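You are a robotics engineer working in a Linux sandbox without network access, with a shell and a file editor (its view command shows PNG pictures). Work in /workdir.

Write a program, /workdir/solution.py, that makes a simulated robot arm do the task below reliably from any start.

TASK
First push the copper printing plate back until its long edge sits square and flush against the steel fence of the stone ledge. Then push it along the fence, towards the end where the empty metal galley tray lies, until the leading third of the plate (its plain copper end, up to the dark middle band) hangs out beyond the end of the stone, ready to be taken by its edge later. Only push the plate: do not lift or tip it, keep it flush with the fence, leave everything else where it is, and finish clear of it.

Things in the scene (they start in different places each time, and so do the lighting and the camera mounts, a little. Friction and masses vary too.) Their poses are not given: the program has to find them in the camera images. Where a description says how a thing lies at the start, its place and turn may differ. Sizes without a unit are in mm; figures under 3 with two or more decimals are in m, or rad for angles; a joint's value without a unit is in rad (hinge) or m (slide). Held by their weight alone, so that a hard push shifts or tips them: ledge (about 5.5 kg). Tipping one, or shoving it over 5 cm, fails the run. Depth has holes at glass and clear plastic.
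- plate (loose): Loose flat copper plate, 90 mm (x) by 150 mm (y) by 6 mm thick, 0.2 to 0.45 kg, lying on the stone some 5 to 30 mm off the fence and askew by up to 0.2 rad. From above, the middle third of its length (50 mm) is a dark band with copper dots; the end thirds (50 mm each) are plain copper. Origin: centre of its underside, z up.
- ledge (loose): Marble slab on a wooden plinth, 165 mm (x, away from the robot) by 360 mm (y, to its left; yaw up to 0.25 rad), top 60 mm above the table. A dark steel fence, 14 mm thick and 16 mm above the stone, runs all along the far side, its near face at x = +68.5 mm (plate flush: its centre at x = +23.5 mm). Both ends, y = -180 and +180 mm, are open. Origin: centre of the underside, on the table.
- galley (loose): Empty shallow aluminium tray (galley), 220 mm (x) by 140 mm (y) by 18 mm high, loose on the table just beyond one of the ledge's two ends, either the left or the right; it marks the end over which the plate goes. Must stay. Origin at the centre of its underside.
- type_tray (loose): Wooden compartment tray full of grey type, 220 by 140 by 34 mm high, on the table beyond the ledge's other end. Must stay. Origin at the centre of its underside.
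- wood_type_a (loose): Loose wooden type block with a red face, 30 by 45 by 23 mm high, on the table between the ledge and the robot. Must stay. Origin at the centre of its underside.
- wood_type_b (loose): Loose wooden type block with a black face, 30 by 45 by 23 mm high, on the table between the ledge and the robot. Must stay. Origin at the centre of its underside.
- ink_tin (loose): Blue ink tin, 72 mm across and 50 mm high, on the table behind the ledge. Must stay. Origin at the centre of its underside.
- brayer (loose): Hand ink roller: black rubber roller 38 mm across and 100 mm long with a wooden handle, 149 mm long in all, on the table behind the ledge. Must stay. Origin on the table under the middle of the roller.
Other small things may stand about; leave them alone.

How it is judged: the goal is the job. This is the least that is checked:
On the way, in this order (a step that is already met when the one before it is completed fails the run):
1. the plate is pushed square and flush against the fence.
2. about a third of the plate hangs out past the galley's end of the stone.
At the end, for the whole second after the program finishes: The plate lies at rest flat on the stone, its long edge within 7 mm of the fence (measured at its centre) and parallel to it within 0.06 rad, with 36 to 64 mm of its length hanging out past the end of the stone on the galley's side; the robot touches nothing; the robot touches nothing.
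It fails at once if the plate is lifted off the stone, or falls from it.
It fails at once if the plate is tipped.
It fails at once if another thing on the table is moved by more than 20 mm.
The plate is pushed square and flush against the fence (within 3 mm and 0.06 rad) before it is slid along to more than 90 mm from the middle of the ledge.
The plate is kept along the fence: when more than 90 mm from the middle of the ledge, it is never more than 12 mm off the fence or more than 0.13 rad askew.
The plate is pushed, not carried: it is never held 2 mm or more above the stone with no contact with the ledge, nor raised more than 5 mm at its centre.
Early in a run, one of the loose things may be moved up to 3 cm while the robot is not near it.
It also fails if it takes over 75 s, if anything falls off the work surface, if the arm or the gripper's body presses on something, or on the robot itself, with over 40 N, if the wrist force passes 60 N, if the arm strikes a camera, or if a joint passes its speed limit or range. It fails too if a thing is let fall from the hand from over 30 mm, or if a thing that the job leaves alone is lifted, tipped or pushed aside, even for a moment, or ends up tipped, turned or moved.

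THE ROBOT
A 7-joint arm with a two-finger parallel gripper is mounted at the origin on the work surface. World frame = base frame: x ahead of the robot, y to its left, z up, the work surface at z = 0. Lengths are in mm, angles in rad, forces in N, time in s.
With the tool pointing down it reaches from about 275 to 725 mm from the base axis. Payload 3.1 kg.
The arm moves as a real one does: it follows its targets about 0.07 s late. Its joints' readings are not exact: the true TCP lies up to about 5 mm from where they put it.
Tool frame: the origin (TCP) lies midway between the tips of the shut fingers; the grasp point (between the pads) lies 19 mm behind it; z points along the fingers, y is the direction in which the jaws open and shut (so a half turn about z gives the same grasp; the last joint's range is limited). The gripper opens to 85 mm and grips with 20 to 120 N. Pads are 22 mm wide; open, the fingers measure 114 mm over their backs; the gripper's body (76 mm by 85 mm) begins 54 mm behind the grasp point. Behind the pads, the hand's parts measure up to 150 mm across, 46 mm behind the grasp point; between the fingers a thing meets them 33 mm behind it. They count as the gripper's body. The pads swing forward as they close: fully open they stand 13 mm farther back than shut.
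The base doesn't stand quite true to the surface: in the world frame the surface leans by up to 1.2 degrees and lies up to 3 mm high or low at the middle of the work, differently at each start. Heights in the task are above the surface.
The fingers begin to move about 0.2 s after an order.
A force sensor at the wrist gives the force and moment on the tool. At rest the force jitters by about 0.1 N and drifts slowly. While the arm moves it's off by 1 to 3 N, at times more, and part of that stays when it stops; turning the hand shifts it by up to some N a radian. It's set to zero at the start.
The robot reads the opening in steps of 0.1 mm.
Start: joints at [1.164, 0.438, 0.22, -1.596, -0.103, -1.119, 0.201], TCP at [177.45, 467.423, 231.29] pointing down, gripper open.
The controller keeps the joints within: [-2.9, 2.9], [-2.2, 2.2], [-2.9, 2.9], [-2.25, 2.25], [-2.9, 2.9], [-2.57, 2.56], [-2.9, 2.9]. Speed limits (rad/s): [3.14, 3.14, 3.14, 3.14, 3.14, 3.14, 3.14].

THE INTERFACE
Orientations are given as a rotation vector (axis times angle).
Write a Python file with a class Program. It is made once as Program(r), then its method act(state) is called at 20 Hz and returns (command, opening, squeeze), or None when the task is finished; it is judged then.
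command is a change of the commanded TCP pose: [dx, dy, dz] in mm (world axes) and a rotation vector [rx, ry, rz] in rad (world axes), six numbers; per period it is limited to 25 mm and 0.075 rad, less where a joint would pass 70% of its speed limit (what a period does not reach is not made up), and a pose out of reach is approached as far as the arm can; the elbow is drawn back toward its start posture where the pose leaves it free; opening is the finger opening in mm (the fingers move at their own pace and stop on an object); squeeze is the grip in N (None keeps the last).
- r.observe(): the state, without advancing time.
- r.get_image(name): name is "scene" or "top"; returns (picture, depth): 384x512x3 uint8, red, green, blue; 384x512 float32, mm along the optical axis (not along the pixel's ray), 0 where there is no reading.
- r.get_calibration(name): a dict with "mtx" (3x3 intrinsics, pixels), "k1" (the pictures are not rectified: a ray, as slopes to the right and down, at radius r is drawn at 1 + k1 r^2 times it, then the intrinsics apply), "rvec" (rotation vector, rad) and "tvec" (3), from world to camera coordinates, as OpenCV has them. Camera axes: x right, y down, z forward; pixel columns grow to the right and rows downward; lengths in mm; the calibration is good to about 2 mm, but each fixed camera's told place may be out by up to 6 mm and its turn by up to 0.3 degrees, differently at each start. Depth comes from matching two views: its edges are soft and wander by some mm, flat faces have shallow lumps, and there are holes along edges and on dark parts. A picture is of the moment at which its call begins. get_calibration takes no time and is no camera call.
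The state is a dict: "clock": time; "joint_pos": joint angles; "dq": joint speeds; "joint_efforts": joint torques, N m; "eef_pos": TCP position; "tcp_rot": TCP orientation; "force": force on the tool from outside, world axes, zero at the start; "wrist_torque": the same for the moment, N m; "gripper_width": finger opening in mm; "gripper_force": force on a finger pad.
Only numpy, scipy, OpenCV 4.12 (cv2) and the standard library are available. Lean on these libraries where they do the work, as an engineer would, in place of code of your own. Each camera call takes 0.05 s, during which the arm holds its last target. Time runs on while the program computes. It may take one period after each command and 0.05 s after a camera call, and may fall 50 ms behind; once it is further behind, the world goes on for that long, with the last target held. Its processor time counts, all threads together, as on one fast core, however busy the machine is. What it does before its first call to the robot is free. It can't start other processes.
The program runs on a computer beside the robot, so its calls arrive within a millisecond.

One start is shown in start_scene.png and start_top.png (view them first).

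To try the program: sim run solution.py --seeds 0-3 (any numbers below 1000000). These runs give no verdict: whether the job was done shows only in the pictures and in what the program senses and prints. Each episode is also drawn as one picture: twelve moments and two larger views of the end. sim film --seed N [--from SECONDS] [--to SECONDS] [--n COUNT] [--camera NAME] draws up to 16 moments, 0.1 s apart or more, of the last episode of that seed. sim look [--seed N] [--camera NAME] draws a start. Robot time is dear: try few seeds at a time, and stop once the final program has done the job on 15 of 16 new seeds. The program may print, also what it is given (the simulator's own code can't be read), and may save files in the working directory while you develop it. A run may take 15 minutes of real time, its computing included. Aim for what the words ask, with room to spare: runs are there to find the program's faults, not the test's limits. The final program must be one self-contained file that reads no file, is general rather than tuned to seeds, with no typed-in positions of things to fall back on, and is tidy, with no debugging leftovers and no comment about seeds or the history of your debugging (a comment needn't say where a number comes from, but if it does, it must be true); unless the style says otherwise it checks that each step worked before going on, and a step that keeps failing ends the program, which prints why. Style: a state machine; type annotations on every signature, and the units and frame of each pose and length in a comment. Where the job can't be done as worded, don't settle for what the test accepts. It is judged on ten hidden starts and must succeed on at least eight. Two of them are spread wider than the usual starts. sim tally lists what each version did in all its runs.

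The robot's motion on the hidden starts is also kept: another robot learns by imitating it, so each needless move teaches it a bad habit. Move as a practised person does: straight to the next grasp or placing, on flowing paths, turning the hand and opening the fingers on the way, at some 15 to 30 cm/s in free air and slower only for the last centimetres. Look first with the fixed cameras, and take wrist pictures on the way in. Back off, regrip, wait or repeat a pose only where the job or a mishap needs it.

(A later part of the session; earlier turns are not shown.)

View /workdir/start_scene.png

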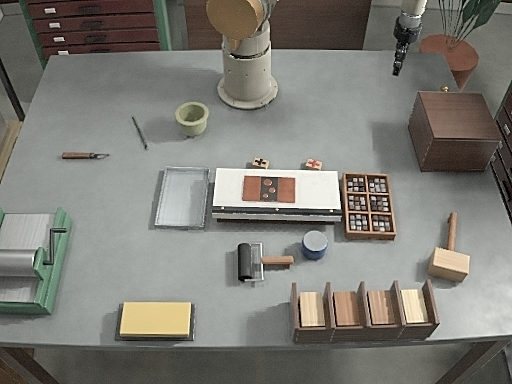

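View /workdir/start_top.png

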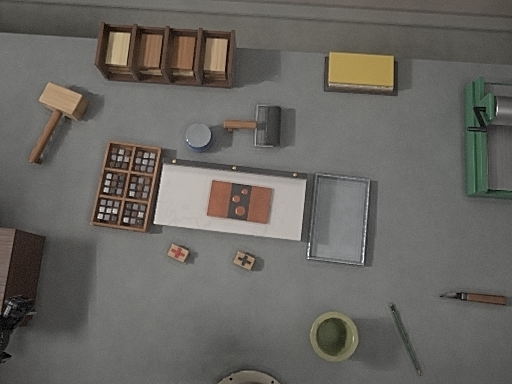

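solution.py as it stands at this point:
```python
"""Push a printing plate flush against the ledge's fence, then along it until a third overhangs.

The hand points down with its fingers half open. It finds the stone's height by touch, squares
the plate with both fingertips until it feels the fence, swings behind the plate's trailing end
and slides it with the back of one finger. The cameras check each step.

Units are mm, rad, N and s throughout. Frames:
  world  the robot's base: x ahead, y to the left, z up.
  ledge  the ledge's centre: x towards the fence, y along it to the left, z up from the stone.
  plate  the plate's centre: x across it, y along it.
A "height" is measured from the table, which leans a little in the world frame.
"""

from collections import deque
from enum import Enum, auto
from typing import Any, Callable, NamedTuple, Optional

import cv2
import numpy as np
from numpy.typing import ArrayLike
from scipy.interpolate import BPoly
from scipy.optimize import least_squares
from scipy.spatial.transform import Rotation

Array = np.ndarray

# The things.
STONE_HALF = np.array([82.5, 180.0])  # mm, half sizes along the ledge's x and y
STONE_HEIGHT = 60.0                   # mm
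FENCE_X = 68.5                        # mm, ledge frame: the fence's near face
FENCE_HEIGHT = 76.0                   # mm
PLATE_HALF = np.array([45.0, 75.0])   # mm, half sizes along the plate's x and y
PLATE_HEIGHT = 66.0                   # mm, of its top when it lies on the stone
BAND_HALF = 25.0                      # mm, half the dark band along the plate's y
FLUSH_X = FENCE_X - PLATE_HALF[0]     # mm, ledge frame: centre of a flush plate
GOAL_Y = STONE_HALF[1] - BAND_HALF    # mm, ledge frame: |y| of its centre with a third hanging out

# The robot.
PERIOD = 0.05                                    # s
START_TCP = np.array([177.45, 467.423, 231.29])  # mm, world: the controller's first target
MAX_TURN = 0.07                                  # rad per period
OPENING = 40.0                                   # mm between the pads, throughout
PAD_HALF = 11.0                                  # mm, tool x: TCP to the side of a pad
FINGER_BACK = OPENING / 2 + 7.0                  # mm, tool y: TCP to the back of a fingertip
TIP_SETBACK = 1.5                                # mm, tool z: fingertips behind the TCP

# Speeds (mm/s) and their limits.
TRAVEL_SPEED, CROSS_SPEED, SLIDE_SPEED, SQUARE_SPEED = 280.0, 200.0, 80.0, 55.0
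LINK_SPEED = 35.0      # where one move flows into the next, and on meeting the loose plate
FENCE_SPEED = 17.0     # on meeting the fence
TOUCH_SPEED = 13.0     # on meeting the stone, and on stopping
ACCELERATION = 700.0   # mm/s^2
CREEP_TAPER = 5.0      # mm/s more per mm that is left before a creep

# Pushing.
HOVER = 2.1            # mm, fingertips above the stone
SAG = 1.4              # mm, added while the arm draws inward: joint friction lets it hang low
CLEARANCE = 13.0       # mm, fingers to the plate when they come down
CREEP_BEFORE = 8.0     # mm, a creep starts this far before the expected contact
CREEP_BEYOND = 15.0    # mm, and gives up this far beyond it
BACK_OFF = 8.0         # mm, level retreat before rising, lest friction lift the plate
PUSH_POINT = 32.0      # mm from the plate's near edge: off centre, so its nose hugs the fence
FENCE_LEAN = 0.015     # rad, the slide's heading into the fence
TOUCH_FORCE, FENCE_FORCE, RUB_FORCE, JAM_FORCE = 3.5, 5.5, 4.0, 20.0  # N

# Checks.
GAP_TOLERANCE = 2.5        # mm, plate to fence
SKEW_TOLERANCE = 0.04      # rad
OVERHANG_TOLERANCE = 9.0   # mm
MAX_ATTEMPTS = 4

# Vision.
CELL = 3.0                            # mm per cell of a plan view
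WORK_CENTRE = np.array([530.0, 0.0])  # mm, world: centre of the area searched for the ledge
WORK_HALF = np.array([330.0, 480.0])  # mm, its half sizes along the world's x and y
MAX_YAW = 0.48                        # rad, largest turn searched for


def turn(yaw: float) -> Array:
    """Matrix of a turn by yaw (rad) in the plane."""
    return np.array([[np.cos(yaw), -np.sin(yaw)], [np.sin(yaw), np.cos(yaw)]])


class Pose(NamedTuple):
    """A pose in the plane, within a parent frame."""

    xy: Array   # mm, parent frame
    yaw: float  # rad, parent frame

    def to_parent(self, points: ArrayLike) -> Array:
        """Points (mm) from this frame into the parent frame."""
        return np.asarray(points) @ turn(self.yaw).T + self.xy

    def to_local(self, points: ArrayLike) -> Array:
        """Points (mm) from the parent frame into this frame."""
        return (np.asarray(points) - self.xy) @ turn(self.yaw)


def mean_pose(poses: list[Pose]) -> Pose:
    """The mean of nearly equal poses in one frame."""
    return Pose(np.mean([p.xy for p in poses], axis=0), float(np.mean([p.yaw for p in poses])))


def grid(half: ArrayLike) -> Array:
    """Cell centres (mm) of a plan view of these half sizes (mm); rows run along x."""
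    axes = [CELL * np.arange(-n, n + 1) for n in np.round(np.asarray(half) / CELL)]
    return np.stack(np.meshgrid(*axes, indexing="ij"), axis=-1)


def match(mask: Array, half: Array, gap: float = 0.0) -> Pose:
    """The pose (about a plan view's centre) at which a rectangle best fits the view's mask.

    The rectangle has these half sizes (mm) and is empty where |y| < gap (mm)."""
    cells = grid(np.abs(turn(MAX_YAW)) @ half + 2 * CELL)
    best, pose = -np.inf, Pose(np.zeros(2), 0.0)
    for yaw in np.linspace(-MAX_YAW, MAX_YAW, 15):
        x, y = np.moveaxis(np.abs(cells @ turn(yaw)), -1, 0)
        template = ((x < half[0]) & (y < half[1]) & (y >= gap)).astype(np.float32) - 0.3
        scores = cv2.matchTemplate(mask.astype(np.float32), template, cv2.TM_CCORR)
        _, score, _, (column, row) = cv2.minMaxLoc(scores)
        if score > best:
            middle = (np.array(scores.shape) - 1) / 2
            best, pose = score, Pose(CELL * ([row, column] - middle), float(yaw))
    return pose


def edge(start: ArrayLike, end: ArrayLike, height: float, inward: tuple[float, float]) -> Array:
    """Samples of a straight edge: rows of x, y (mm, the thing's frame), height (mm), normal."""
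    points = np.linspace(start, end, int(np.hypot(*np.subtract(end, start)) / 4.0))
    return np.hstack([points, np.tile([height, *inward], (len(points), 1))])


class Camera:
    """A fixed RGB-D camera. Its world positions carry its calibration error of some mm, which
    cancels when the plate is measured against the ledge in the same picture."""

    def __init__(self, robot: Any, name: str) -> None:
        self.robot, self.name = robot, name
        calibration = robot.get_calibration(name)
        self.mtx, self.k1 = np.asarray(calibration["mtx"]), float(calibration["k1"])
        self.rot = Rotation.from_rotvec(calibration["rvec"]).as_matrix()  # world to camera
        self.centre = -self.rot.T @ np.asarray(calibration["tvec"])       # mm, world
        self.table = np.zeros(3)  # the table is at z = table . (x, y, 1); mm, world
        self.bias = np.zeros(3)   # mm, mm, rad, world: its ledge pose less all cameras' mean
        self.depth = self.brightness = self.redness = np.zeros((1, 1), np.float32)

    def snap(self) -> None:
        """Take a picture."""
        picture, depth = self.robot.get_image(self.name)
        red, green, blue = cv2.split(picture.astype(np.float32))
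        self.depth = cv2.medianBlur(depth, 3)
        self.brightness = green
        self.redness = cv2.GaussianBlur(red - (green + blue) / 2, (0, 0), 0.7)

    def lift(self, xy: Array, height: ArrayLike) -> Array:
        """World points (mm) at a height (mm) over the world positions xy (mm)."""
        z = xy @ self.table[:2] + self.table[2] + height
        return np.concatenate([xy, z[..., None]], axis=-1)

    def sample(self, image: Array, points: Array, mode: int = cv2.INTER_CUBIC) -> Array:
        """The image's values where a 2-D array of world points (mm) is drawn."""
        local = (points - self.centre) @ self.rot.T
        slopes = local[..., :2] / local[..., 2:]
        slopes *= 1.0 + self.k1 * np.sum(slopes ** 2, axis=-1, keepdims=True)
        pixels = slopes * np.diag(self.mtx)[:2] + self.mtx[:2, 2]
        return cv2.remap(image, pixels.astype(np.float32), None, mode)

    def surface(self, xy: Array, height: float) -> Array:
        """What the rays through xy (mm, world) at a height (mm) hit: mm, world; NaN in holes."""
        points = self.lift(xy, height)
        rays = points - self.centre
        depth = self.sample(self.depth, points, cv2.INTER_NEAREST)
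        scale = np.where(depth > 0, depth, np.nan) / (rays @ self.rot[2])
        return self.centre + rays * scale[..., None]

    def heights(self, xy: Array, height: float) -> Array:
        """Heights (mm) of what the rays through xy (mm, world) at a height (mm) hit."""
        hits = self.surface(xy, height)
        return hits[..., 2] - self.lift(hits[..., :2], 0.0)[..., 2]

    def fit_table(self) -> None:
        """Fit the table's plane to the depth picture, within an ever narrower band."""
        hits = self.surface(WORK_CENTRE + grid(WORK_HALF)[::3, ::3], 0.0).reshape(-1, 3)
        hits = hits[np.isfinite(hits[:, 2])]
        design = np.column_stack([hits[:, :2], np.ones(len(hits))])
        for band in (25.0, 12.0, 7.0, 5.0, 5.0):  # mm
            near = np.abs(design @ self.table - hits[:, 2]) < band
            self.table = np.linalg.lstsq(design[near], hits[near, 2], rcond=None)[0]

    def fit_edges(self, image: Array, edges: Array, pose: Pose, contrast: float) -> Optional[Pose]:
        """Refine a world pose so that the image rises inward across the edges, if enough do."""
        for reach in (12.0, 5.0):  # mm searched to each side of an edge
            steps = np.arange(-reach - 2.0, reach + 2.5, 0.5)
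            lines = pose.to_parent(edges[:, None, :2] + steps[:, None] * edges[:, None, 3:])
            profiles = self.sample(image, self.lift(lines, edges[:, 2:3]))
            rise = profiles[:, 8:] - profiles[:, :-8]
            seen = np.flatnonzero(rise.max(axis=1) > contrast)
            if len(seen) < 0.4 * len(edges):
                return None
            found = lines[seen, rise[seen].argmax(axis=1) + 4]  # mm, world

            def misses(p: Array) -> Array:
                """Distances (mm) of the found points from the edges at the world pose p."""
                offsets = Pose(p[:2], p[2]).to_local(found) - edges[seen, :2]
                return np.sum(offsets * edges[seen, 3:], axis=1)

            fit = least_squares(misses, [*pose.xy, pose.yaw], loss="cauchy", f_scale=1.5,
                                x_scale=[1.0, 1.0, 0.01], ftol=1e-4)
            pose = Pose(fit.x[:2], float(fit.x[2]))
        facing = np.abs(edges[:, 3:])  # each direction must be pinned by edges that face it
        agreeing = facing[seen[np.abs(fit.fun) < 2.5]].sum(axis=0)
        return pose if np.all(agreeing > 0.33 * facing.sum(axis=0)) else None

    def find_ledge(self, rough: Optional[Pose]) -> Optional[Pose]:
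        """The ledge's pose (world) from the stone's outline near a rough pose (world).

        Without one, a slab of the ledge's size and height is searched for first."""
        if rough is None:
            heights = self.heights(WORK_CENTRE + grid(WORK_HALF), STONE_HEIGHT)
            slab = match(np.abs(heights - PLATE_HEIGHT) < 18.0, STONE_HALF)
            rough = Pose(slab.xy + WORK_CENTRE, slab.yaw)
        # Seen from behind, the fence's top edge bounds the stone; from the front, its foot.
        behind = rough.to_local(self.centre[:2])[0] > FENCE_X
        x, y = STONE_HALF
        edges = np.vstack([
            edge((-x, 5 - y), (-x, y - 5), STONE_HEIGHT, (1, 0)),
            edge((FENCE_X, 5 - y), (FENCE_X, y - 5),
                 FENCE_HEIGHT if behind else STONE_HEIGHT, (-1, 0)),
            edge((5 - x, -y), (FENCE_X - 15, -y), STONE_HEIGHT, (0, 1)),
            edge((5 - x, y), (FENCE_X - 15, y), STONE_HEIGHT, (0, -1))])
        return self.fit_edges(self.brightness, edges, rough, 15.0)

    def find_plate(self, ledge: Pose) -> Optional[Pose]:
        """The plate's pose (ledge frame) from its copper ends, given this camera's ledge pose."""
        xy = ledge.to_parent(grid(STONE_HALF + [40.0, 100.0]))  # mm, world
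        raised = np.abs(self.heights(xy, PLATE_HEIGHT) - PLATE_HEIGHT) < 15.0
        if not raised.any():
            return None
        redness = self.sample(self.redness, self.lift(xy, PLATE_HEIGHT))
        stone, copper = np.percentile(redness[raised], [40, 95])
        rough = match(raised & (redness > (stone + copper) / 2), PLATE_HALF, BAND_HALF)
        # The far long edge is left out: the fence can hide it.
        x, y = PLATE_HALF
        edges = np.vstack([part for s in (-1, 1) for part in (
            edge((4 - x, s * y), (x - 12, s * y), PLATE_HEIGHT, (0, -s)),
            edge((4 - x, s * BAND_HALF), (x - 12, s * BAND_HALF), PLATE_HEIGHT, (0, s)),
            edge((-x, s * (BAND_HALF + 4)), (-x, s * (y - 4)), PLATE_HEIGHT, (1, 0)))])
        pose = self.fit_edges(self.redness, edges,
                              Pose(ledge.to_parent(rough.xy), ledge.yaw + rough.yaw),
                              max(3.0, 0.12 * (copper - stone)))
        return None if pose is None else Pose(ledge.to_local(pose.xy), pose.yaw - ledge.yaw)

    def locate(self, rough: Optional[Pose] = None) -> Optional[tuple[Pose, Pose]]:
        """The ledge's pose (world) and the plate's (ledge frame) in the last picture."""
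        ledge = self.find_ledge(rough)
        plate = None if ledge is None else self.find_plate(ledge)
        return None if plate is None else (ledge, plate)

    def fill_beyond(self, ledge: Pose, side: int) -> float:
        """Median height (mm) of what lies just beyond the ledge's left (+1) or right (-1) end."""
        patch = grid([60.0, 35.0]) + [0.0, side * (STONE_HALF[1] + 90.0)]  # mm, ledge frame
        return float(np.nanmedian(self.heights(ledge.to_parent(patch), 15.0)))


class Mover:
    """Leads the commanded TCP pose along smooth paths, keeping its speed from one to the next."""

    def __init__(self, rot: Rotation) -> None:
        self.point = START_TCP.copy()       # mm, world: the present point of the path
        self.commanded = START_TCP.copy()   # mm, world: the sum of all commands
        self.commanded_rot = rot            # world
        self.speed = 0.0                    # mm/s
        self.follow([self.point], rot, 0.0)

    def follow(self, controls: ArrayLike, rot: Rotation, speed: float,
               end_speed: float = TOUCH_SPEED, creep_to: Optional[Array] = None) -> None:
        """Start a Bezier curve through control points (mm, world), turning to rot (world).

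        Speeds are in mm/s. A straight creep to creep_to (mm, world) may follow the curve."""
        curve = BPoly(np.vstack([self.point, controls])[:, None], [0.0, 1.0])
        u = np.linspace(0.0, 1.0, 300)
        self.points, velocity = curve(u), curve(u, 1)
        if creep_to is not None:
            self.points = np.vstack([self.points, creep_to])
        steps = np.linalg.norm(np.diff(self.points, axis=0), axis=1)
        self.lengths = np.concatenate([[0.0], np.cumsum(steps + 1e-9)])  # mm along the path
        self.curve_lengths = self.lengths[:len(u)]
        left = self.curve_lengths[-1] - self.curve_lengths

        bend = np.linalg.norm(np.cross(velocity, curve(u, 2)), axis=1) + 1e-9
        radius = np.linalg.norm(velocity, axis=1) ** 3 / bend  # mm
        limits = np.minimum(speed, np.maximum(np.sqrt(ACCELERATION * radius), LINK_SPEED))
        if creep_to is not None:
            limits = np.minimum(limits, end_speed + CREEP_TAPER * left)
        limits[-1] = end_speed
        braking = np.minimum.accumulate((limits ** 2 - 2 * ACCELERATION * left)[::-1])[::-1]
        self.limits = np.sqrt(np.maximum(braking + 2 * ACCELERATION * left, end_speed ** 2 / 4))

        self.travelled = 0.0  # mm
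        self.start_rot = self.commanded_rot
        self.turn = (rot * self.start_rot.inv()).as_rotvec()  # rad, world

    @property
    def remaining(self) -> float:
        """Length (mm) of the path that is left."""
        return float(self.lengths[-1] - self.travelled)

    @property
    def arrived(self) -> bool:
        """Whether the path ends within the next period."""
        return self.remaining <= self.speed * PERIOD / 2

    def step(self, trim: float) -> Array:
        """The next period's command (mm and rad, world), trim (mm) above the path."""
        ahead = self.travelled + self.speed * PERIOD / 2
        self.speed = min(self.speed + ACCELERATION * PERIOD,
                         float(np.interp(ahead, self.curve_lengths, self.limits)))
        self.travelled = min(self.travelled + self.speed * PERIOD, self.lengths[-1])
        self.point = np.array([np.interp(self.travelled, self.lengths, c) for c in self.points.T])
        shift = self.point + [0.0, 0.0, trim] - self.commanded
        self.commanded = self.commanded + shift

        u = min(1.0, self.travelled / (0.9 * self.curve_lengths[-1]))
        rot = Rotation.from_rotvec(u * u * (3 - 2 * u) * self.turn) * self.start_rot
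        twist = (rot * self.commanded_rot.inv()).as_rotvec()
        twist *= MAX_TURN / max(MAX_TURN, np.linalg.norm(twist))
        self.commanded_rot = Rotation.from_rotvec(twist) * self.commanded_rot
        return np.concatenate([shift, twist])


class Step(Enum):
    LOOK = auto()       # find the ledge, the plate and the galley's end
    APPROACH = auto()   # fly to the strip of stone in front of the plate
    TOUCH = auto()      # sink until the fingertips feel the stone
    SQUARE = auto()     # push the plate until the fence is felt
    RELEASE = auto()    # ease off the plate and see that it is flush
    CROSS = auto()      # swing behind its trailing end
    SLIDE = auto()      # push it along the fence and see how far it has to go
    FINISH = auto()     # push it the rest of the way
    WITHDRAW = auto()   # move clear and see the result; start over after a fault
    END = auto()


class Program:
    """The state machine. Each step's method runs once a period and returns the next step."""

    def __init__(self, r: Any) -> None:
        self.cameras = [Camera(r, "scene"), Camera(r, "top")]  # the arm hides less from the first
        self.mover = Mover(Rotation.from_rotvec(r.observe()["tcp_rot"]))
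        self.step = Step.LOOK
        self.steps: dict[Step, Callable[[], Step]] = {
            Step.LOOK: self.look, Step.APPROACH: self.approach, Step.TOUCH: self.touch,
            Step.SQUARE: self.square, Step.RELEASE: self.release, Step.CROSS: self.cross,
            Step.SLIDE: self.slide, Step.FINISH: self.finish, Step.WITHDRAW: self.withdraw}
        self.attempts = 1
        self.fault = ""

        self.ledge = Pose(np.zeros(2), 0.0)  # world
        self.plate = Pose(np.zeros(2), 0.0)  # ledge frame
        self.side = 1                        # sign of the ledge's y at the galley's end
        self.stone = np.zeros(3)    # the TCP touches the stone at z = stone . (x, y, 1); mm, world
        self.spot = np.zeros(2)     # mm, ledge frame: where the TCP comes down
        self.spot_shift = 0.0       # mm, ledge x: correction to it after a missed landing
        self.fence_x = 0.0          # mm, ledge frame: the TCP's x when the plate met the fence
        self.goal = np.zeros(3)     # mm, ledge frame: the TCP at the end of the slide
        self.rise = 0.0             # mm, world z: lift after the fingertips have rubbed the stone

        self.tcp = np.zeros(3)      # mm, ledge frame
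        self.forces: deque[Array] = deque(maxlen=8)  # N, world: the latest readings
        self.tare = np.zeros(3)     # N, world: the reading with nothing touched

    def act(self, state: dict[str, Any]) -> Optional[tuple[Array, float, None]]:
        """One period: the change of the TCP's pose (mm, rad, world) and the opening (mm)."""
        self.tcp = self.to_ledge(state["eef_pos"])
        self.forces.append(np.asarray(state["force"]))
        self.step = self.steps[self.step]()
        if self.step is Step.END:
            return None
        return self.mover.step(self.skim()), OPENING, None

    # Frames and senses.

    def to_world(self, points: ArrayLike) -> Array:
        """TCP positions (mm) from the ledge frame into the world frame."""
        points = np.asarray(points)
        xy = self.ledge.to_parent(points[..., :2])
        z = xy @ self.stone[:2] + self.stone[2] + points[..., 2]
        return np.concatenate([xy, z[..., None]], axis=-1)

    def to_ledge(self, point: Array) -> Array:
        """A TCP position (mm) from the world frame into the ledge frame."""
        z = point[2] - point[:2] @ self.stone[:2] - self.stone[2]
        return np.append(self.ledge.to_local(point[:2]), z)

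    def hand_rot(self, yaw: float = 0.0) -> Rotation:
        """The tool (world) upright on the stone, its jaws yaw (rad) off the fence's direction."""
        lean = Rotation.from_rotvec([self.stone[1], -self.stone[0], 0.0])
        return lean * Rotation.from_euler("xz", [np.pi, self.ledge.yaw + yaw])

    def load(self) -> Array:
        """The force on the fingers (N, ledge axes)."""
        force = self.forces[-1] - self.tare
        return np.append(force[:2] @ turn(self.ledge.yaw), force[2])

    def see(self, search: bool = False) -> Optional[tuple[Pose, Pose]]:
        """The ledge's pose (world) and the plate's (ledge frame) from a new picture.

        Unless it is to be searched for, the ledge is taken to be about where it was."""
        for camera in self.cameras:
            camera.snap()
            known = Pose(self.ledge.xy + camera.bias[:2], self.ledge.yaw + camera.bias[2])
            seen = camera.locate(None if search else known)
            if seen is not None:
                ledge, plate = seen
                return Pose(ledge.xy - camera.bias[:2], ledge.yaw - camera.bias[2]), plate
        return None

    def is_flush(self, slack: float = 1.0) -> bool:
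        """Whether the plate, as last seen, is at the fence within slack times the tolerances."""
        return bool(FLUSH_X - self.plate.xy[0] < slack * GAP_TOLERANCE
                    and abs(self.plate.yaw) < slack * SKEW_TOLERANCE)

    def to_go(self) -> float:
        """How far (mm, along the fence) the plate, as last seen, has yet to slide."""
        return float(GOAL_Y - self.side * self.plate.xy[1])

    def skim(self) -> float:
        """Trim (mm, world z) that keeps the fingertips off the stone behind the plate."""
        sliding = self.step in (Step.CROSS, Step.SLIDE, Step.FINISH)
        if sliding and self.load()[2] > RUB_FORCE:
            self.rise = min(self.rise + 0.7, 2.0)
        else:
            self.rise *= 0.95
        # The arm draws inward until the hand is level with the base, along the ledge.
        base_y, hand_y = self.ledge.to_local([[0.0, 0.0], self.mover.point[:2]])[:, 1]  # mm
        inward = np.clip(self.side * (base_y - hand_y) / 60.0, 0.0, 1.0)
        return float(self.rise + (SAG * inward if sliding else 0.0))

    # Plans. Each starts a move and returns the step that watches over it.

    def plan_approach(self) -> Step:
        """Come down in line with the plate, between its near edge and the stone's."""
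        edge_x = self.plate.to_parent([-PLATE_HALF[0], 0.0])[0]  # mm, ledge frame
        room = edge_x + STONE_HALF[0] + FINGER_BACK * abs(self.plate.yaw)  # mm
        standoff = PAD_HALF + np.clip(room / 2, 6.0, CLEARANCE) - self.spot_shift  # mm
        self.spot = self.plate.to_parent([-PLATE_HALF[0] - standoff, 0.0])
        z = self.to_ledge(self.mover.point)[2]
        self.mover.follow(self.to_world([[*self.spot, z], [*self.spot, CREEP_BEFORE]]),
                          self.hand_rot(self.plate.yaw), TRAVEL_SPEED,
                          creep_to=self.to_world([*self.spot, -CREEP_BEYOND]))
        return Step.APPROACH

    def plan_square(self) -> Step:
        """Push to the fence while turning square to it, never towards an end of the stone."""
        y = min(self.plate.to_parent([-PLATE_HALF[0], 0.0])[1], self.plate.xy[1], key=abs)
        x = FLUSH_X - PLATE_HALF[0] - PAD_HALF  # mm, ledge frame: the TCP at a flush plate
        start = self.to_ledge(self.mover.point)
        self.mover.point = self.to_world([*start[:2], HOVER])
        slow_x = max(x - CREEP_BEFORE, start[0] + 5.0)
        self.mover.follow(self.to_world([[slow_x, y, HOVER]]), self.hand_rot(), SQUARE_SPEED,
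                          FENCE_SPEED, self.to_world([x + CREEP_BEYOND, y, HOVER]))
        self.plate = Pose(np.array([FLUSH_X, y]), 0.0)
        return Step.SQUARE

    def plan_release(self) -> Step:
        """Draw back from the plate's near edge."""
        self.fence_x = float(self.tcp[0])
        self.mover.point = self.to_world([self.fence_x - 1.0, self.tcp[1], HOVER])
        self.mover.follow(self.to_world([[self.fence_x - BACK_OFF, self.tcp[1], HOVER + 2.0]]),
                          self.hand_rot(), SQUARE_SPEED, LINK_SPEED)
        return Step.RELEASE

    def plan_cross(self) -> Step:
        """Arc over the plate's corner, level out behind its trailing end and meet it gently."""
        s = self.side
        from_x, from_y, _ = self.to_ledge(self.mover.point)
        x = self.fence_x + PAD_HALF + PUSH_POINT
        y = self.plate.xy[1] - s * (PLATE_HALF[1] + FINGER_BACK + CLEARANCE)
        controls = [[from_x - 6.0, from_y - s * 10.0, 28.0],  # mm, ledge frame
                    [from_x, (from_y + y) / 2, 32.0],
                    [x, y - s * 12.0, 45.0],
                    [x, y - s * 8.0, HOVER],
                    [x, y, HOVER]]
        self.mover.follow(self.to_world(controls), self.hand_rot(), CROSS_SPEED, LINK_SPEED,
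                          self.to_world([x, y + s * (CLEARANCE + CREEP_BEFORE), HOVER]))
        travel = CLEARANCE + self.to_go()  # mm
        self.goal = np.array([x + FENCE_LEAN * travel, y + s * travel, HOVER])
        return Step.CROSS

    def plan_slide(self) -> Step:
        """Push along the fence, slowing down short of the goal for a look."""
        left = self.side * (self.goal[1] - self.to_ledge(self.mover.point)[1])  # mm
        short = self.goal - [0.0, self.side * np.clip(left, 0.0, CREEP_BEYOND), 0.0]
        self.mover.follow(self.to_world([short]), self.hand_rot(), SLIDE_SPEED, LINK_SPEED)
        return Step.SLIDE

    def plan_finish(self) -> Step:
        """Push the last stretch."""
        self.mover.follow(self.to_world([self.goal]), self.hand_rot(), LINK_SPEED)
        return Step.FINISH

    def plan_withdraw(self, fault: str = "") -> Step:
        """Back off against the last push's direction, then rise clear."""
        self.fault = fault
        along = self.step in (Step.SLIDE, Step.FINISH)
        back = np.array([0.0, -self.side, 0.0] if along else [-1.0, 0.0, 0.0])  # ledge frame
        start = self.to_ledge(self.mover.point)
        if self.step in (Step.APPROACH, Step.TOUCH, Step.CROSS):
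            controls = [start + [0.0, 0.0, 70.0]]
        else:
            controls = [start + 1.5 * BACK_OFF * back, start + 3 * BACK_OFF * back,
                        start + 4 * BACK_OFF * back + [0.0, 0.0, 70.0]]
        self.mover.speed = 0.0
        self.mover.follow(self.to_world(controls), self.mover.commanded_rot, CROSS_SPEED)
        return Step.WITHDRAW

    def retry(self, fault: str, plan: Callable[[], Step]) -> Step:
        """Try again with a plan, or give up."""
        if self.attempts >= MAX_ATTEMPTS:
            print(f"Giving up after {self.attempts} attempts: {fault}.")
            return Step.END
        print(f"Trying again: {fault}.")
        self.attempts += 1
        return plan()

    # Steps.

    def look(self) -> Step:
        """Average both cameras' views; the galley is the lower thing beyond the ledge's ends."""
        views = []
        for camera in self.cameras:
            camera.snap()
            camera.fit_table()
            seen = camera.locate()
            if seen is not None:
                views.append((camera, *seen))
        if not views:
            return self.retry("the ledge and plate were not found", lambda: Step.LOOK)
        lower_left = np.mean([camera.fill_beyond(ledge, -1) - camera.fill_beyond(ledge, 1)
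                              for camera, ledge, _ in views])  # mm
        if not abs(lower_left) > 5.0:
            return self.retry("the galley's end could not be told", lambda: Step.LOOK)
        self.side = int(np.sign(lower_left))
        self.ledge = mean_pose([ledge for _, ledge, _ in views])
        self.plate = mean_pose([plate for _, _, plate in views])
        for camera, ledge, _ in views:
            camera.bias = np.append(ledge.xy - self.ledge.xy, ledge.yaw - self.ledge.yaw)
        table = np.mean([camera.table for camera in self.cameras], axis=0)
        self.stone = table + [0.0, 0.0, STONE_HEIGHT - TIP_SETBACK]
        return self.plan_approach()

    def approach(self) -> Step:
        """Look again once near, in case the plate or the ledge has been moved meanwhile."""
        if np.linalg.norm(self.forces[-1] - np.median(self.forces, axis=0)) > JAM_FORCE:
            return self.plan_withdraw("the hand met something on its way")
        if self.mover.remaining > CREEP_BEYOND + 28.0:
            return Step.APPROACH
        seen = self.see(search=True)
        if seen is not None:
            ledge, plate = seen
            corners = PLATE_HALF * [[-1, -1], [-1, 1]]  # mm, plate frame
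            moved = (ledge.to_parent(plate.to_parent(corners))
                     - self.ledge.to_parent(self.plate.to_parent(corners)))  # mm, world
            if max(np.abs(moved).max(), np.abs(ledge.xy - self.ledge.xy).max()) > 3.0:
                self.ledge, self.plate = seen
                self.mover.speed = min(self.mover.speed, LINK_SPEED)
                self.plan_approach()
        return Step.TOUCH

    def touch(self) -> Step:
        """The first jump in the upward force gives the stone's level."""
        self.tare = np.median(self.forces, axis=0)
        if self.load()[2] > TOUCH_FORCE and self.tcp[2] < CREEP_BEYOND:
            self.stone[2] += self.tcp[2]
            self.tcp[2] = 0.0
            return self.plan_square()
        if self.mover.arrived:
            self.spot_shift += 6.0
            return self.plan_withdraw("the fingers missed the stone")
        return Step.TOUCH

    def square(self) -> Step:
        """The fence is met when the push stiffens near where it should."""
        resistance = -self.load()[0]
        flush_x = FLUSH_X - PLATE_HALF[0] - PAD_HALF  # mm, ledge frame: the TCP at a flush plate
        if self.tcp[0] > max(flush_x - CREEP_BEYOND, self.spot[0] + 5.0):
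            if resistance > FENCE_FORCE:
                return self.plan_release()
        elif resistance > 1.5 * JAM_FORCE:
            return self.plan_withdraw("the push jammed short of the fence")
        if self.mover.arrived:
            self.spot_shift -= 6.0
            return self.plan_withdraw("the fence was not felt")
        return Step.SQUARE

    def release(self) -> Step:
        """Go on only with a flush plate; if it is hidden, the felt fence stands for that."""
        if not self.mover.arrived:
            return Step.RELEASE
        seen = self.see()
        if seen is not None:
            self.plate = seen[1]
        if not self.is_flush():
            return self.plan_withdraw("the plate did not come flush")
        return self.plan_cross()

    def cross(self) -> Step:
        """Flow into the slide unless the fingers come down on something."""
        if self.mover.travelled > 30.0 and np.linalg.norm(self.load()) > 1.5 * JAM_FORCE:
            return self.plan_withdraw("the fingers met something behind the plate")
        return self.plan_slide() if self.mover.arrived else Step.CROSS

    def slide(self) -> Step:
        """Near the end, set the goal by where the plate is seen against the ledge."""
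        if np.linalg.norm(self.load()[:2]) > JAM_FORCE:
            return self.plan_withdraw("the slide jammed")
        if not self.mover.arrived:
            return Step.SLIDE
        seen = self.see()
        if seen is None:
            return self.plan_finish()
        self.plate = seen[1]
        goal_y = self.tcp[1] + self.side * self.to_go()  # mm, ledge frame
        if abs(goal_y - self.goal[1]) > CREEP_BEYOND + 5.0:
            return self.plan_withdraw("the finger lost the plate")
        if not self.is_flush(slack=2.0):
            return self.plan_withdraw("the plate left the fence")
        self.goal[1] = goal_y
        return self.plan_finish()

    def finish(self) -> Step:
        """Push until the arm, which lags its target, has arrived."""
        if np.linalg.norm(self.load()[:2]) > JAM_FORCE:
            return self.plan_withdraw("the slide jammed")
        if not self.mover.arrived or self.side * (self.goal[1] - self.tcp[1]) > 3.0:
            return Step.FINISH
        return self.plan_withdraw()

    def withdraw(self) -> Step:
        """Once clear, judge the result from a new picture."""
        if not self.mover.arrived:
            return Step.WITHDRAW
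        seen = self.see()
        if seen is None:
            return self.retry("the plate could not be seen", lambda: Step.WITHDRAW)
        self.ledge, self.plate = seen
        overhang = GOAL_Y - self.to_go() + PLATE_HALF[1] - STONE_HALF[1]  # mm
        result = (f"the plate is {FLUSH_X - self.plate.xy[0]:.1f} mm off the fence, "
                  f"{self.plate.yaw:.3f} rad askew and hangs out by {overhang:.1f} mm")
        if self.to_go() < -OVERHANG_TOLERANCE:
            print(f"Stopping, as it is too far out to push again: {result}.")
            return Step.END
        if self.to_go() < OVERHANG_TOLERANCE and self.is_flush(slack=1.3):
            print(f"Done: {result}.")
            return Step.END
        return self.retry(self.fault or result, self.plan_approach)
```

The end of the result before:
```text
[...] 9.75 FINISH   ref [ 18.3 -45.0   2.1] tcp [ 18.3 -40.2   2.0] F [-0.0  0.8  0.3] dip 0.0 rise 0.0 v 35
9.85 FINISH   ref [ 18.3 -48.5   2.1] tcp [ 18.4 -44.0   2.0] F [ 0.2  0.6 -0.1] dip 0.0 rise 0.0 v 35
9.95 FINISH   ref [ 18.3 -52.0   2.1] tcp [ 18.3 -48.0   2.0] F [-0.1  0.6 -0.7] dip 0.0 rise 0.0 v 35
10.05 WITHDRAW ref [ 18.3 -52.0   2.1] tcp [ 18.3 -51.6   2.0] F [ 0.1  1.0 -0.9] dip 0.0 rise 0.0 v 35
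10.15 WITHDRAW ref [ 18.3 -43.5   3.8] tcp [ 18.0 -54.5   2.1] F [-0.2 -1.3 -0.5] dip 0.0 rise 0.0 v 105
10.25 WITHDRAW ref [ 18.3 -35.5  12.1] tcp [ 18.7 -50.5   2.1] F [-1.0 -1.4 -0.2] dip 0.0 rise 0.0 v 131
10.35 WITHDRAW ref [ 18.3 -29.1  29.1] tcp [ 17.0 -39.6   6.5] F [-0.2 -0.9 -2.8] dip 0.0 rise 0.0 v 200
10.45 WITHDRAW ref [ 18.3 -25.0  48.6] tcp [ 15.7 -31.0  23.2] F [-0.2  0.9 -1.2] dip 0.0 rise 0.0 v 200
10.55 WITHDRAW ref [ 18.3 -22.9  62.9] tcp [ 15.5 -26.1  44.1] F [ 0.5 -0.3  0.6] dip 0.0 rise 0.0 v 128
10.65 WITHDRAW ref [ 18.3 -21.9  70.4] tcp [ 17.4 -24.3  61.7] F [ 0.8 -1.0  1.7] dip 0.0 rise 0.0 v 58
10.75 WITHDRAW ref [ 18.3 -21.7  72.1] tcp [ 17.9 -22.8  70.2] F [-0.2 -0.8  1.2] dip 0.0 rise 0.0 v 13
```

```bash
cd /workdir; cat > pz.py <<'E'
import pickle,sys,numpy as np,cv2
from solution import *
out=[]
for id in sys.argv[1:]:
  d=pickle.load(open('runs/%s.pkl'%id,'rb'))
  class Rb:
    def get_calibration(s,n): return d['cal'][n]
    def get_image(s,n): return s.im
  r=Rb(); L=Pose(*d['log'][-1]['ledge'])
  for n,step,t,im in d['pics'][-2:]:
    c=Camera(r,n); c.table=d['tables'][0]; r.im=im; c.snap(); l=c.find_ledge(Pose(L.xy+d['bias'][0][:2],L.yaw)); p=c.find_plate(l); print(step,p)
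    o=np.array([20,p.xy[1]]); xy=l.to_parent(o+grid(np.array([70,100])*12)/12)
    a=c.sample(im[0],c.lift(xy,66))[...,::-1].copy()
    b=cv2.applyColorMap(np.clip(c.sample(c.redness,c.lift(xy,66))*2+40,0,255).astype('u1'),cv2.COLORMAP_TURBO)
    for z in (a,b):
      for h in (PLATE_HALF,np.array([45,25])):
        q=p.to_parent(h*[[1,1],[1,-1],[-1,-1],[-1,1]]); cv2.polylines(z,[np.round((q-o+[70,100])[:,::-1]*4).astype('i4')],True,(0,255,0) if z is a else (0,0,0),1)
    out.append(np.hstack([a,b]))
cv2.imwrite('x.png',np.vstack(out))
E
python3 pz.py 33509
```

View /workdir/x.png

```text
SLIDE Pose(xy=array([ 24.49852095, 139.16696338]), yaw=0.03404409459392735)
WITHDRAW Pose(xy=array([ 22.9950356 , 155.80114915]), yaw=0.01987533350723998)
```

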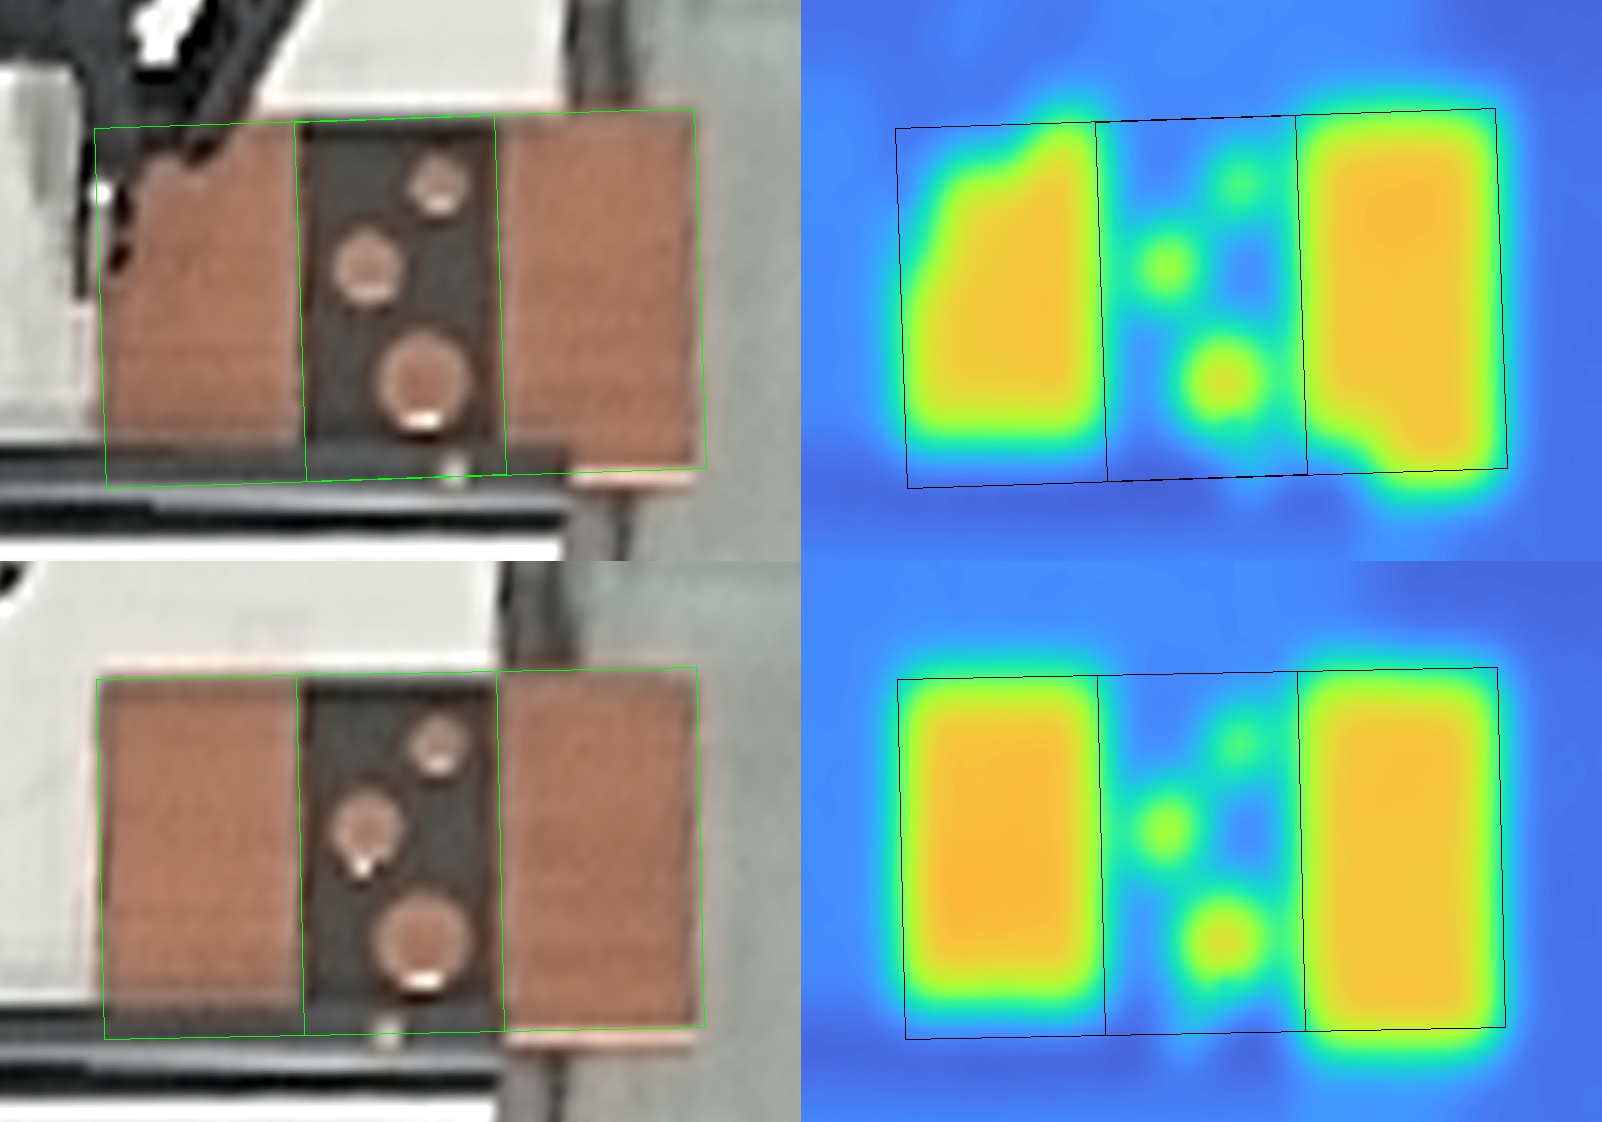

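```bash
cd /workdir; sed -i 's/is_flush(slack=2.0)/is_flush(slack=2.5)/; s/self.is_flush(slack=1.3)/self.is_flush()/' solution.py; python3 mkdev.py; sim run dev.py --seeds 4-13 | grep -v -e drawn -e printed: | cut -c1-200; python3 show.py -n 10
```

```text
seed 4: ran (11.6 s)
  peaks (forces smoothed over 0.04 s; joint_speed as a share of its limit): {'wrist_N': 12.71, 'joint_speed': 0.22}
    Done: the plate is 0.3 mm off the fence, -0.002 rad askew and hangs out by 50.1 mm.
    id 29543
seed 5: ran (11.65 s)
  peaks (forces smoothed over 0.04 s; joint_speed as a share of its limit): {'wrist_N': 32.5, 'joint_speed': 0.2}
    Done: the plate is 0.3 mm off the fence, 0.003 rad askew and hangs out by 49.9 mm.
    id 53831
seed 6: ran (10.65 s)
  peaks (forces smoothed over 0.04 s; joint_speed as a share of its limit): {'wrist_N': 18.91, 'joint_speed': 0.19}
    Done: the plate is -0.1 mm off the fence, 0.009 rad askew and hangs out by 50.8 mm.
    id 12573
seed 7: ran (11.0 s)
  peaks (forces smoothed over 0.04 s; joint_speed as a share of its limit): {'wrist_N': 20.03, 'joint_speed': 0.19}
    Done: the plate is -1.0 mm off the fence, -0.009 rad askew and hangs out by 50.4 mm.
    id 35138
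seed 8: ran (11.15 s)
  peaks (forces smoothed over 0.04 s; joint_speed as a share of its limit): {'wrist_N': 29.37, 'joint_speed': 0.25}
    Done: the plate is 1.0 mm off the fence, 0.002 rad askew and hangs out by 50.9 mm.
    id 40403
seed 9: ran (11.2 s)
  peaks (forces smoothed over 0.04 s; joint_speed as a share of its limit): {'wrist_N': 20.88, 'joint_speed': 0.23}
    Done: the plate is 1.2 mm off the fence, -0.005 rad askew and hangs out by 50.3 mm.
    id 28778
seed 10: ran (10.5 s)
  peaks (forces smoothed over 0.04 s; joint_speed as a share of its limit): {'wrist_N': 21.25, 'joint_speed': 0.25}
    Done: the plate is -0.4 mm off the fence, 0.001 rad askew and hangs out by 49.9 mm.
    id 20074
seed 11: ran (11.5 s)
  peaks (forces smoothed over 0.04 s; joint_speed as a share of its limit): {'wrist_N': 36.26, 'joint_speed': 0.2}
    Done: the plate is -0.0 mm off the fence, -0.004 rad askew and hangs out by 50.4 mm.
    id 11416
seed 12: ran (11.0 s)
  peaks (forces smoothed over 0.04 s; joint_speed as a share of its limit): {'wrist_N': 23.82, 'joint_speed': 0.22}
    Done: the plate is -0.6 mm off the fence, 0.001 rad askew and hangs out by 50.4 mm.
    id 41058
seed 13: ran (11.5 s)
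  peaks (forces smoothed over 0.04 s; joint_speed as a share of its limit): {'wrist_N': 20.82, 'joint_speed': 0.26}
    Done: the plate is -0.1 mm off the fence, 0.009 rad askew and hangs out by 50.1 mm.
    id 15732
10 run
12573 L [525.9 109.3] -0.08 P [-18.3 -20.7] -0.07 s-1 T 9.3 | dz 2.8 (sc-top 2.6) dx 3.2 dy -3.6 | Ftouch 20 Ffence 11 cross 3 slideFz 1.2 Fxy 2.3 wdFz 2.0| hsq 0.7..2.1 hsl 3.4..3.7 rise 0.0 cpu 54
      APPR:(-18.6 -20.8 -0.070; ledge moved 0.0) RELE:(23.8 -17.4 -0.002; ledge moved 0.0) SLID:(23.5 -139.8 0.003; ledge moved 0.3) WITH:(23.6 -155.8 0.009; ledge moved 0.5)
35138 L [469.7 143.6] 0.16 P [-9.7 19.1] 0.11 s+1 T 9.7 | dz -1.2 (sc-top 2.0) dx 6.2 dy 1.5 | Ftouch 20 Ffence 10 cross 2 slideFz 1.0 Fxy 1.6 wdFz 1.3| hsq 1.3..2.1 hsl 1.5..4.2 rise 0.0 cpu 48
      APPR:(-9.4 19.1 0.110; ledge moved 0.0) RELE:(24.2 14.5 0.003; ledge moved 0.0) SLID:(24.7 135.8 -0.002; ledge moved 0.1) WITH:(24.5 155.4 -0.009; ledge moved 0.0)
29543 L [533.9 -50.4] -0.16 P [-15.5  21.6] 0.09 s+1 T 10.2 | dz 0.5 (sc-top 7.6) dx 7.9 dy 2.7 | Ftouch 13 Ffence 10 cross 2 slideFz 1.1 Fxy 2.5 wdFz 1.0| hsq 1.0..2.1 hsl 2.2..4.2 rise 0.0 cpu 53
      APPR:(-16.3 21.7 0.096; ledge moved 0.1) RELE:(23.7 18.2 0.002; ledge moved 0.1) SLID:(23.2 134.4 0.006; ledge moved 0.3) WITH:(23.2 155.1 -0.002; ledge moved 0.3)
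53831 L [500.4  52.9] -0.23 P [-2.8 64.4] -0.06 s-1 T 10.3 | dz 1.6 (sc-top 2.5) dx 6.7 dy -3.9 | Ftouch 28 Ffence 11 cross 2 slideFz 1.0 Fxy 2.4 wdFz 2.0| hsq 0.7..2.1 hsl 3.4..3.7 rise 0.0 cpu 51
      APPR:(-3.4 64.1 -0.058; ledge moved 0.0) RELE:(23.3 66.8 0.003; ledge moved 2.3) SLID:(23.4 -139.8 -0.001; ledge moved 2.2) WITH:(23.2 -154.9 0.003; ledge moved 2.2)
20074 L [459.3 -58.9] 0.17 P [ 1.8 31.4] -0.03 s+1 T 9.2 | dz 3.0 (sc-top 0.9) dx 2.4 dy -1.8 | Ftouch 20 Ffence 9 cross 3 slideFz 0.5 Fxy 1.6 wdFz 0.9| hsq 1.3..2.1 hsl 3.4..3.6 rise 0.0 cpu 58
      APPR:(1.7 31.5 -0.029; ledge moved 0.2) RELE:(24.0 31.4 -0.002; ledge moved 0.1) SLID:(25.5 135.9 0.017; ledge moved 0.2) WITH:(23.9 154.9 0.001; ledge moved 0.2)
40403 L [476.3 -47.3] -0.07 P [-5.0 -2.3] -0.10 s+1 T 9.8 | dz 1.3 (sc-top -3.4) dx -0.4 dy 3.9 | Ftouch 31 Ffence 10 cross 3 slideFz 1.5 Fxy 2.6 wdFz 2.0| hsq 1.0..2.1 hsl 2.5..3.5 rise 0.0 cpu 48
      APPR:(-5.0 -1.6 -0.101; ledge moved 0.7) RELE:(23.2 2.1 0.001; ledge moved 0.7) SLID:(24.6 131.8 0.004; ledge moved 0.7) WITH:(22.5 155.9 0.002; ledge moved 0.7)
28778 L [492.9  -0.3] -0.05 P [-9.2 -4.2] 0.01 s+1 T 9.8 | dz -0.5 (sc-top 4.8) dx 0.2 dy -0.4 | Ftouch 21 Ffence 9 cross 3 slideFz 1.3 Fxy 1.9 wdFz 1.4| hsq 1.2..2.1 hsl 2.2..3.8 rise 0.0 cpu 56
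      APPR:(-9.2 -4.2 0.007; ledge moved 0.2) RELE:(24.8 -3.9 0.007; ledge moved 0.2) SLID:(23.3 135.4 0.002; ledge moved 0.3) WITH:(22.3 155.3 -0.005; ledge moved 0.3)
11416 L [506.3 155.4] -0.18 P [ -3.9 -17.7] -0.04 s+1 T 10.2 | dz 1.2 (sc-top 2.7) dx 10.1 dy 7.4 | Ftouch 28 Ffence 10 cross 3 slideFz 0.6 Fxy 2.2 wdFz 4.5| hsq 0.3..2.1 hsl 1.9..2.2 rise 0.0 cpu 48
      APPR:(-4.6 -17.9 -0.041; ledge moved 0.1) RELE:(23.1 -15.2 0.002; ledge moved 2.2) SLID:(24.5 128.1 0.011; ledge moved 1.9) WITH:(23.5 155.4 -0.004; ledge moved 2.0)
41058 L [513.1 -77.7] -0.19 P [ 2.0 31.8] 0.02 s-1 T 9.7 | dz 8.6 (sc-top -0.6) dx 2.5 dy -0.1 | Ftouch 22 Ffence 8 cross 2 slideFz 1.9 Fxy 1.9 wdFz 2.4| hsq 1.4..2.3 hsl 1.9..3.6 rise 0.0 cpu 49
      APPR:(2.1 31.6 0.017; ledge moved 0.0) RELE:(24.3 31.0 -0.004; ledge moved 0.1) SLID:(23.6 -135.9 0.002; ledge moved 0.6) WITH:(24.1 -155.4 0.001; ledge moved 0.7)
15732 L [442.0 -38.1] 0.12 P [-2.5 12.8] -0.02 s-1 T 10.2 | dz -1.4 (sc-top -3.3) dx 1.7 dy 1.8 | Ftouch 21 Ffence 9 cross 3 slideFz 1.3 Fxy 2.6 wdFz 1.5| hsq 1.4..2.1 hsl 1.7..4.0 rise 0.0 cpu 46
      APPR:(-3.3 12.8 -0.026; ledge moved 0.1) RELE:(24.1 13.0 0.003; ledge moved 0.1) SLID:(24.2 -132.0 -0.008; ledge moved 0.1) WITH:(23.6 -155.1 0.009; ledge moved 0.1)
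```

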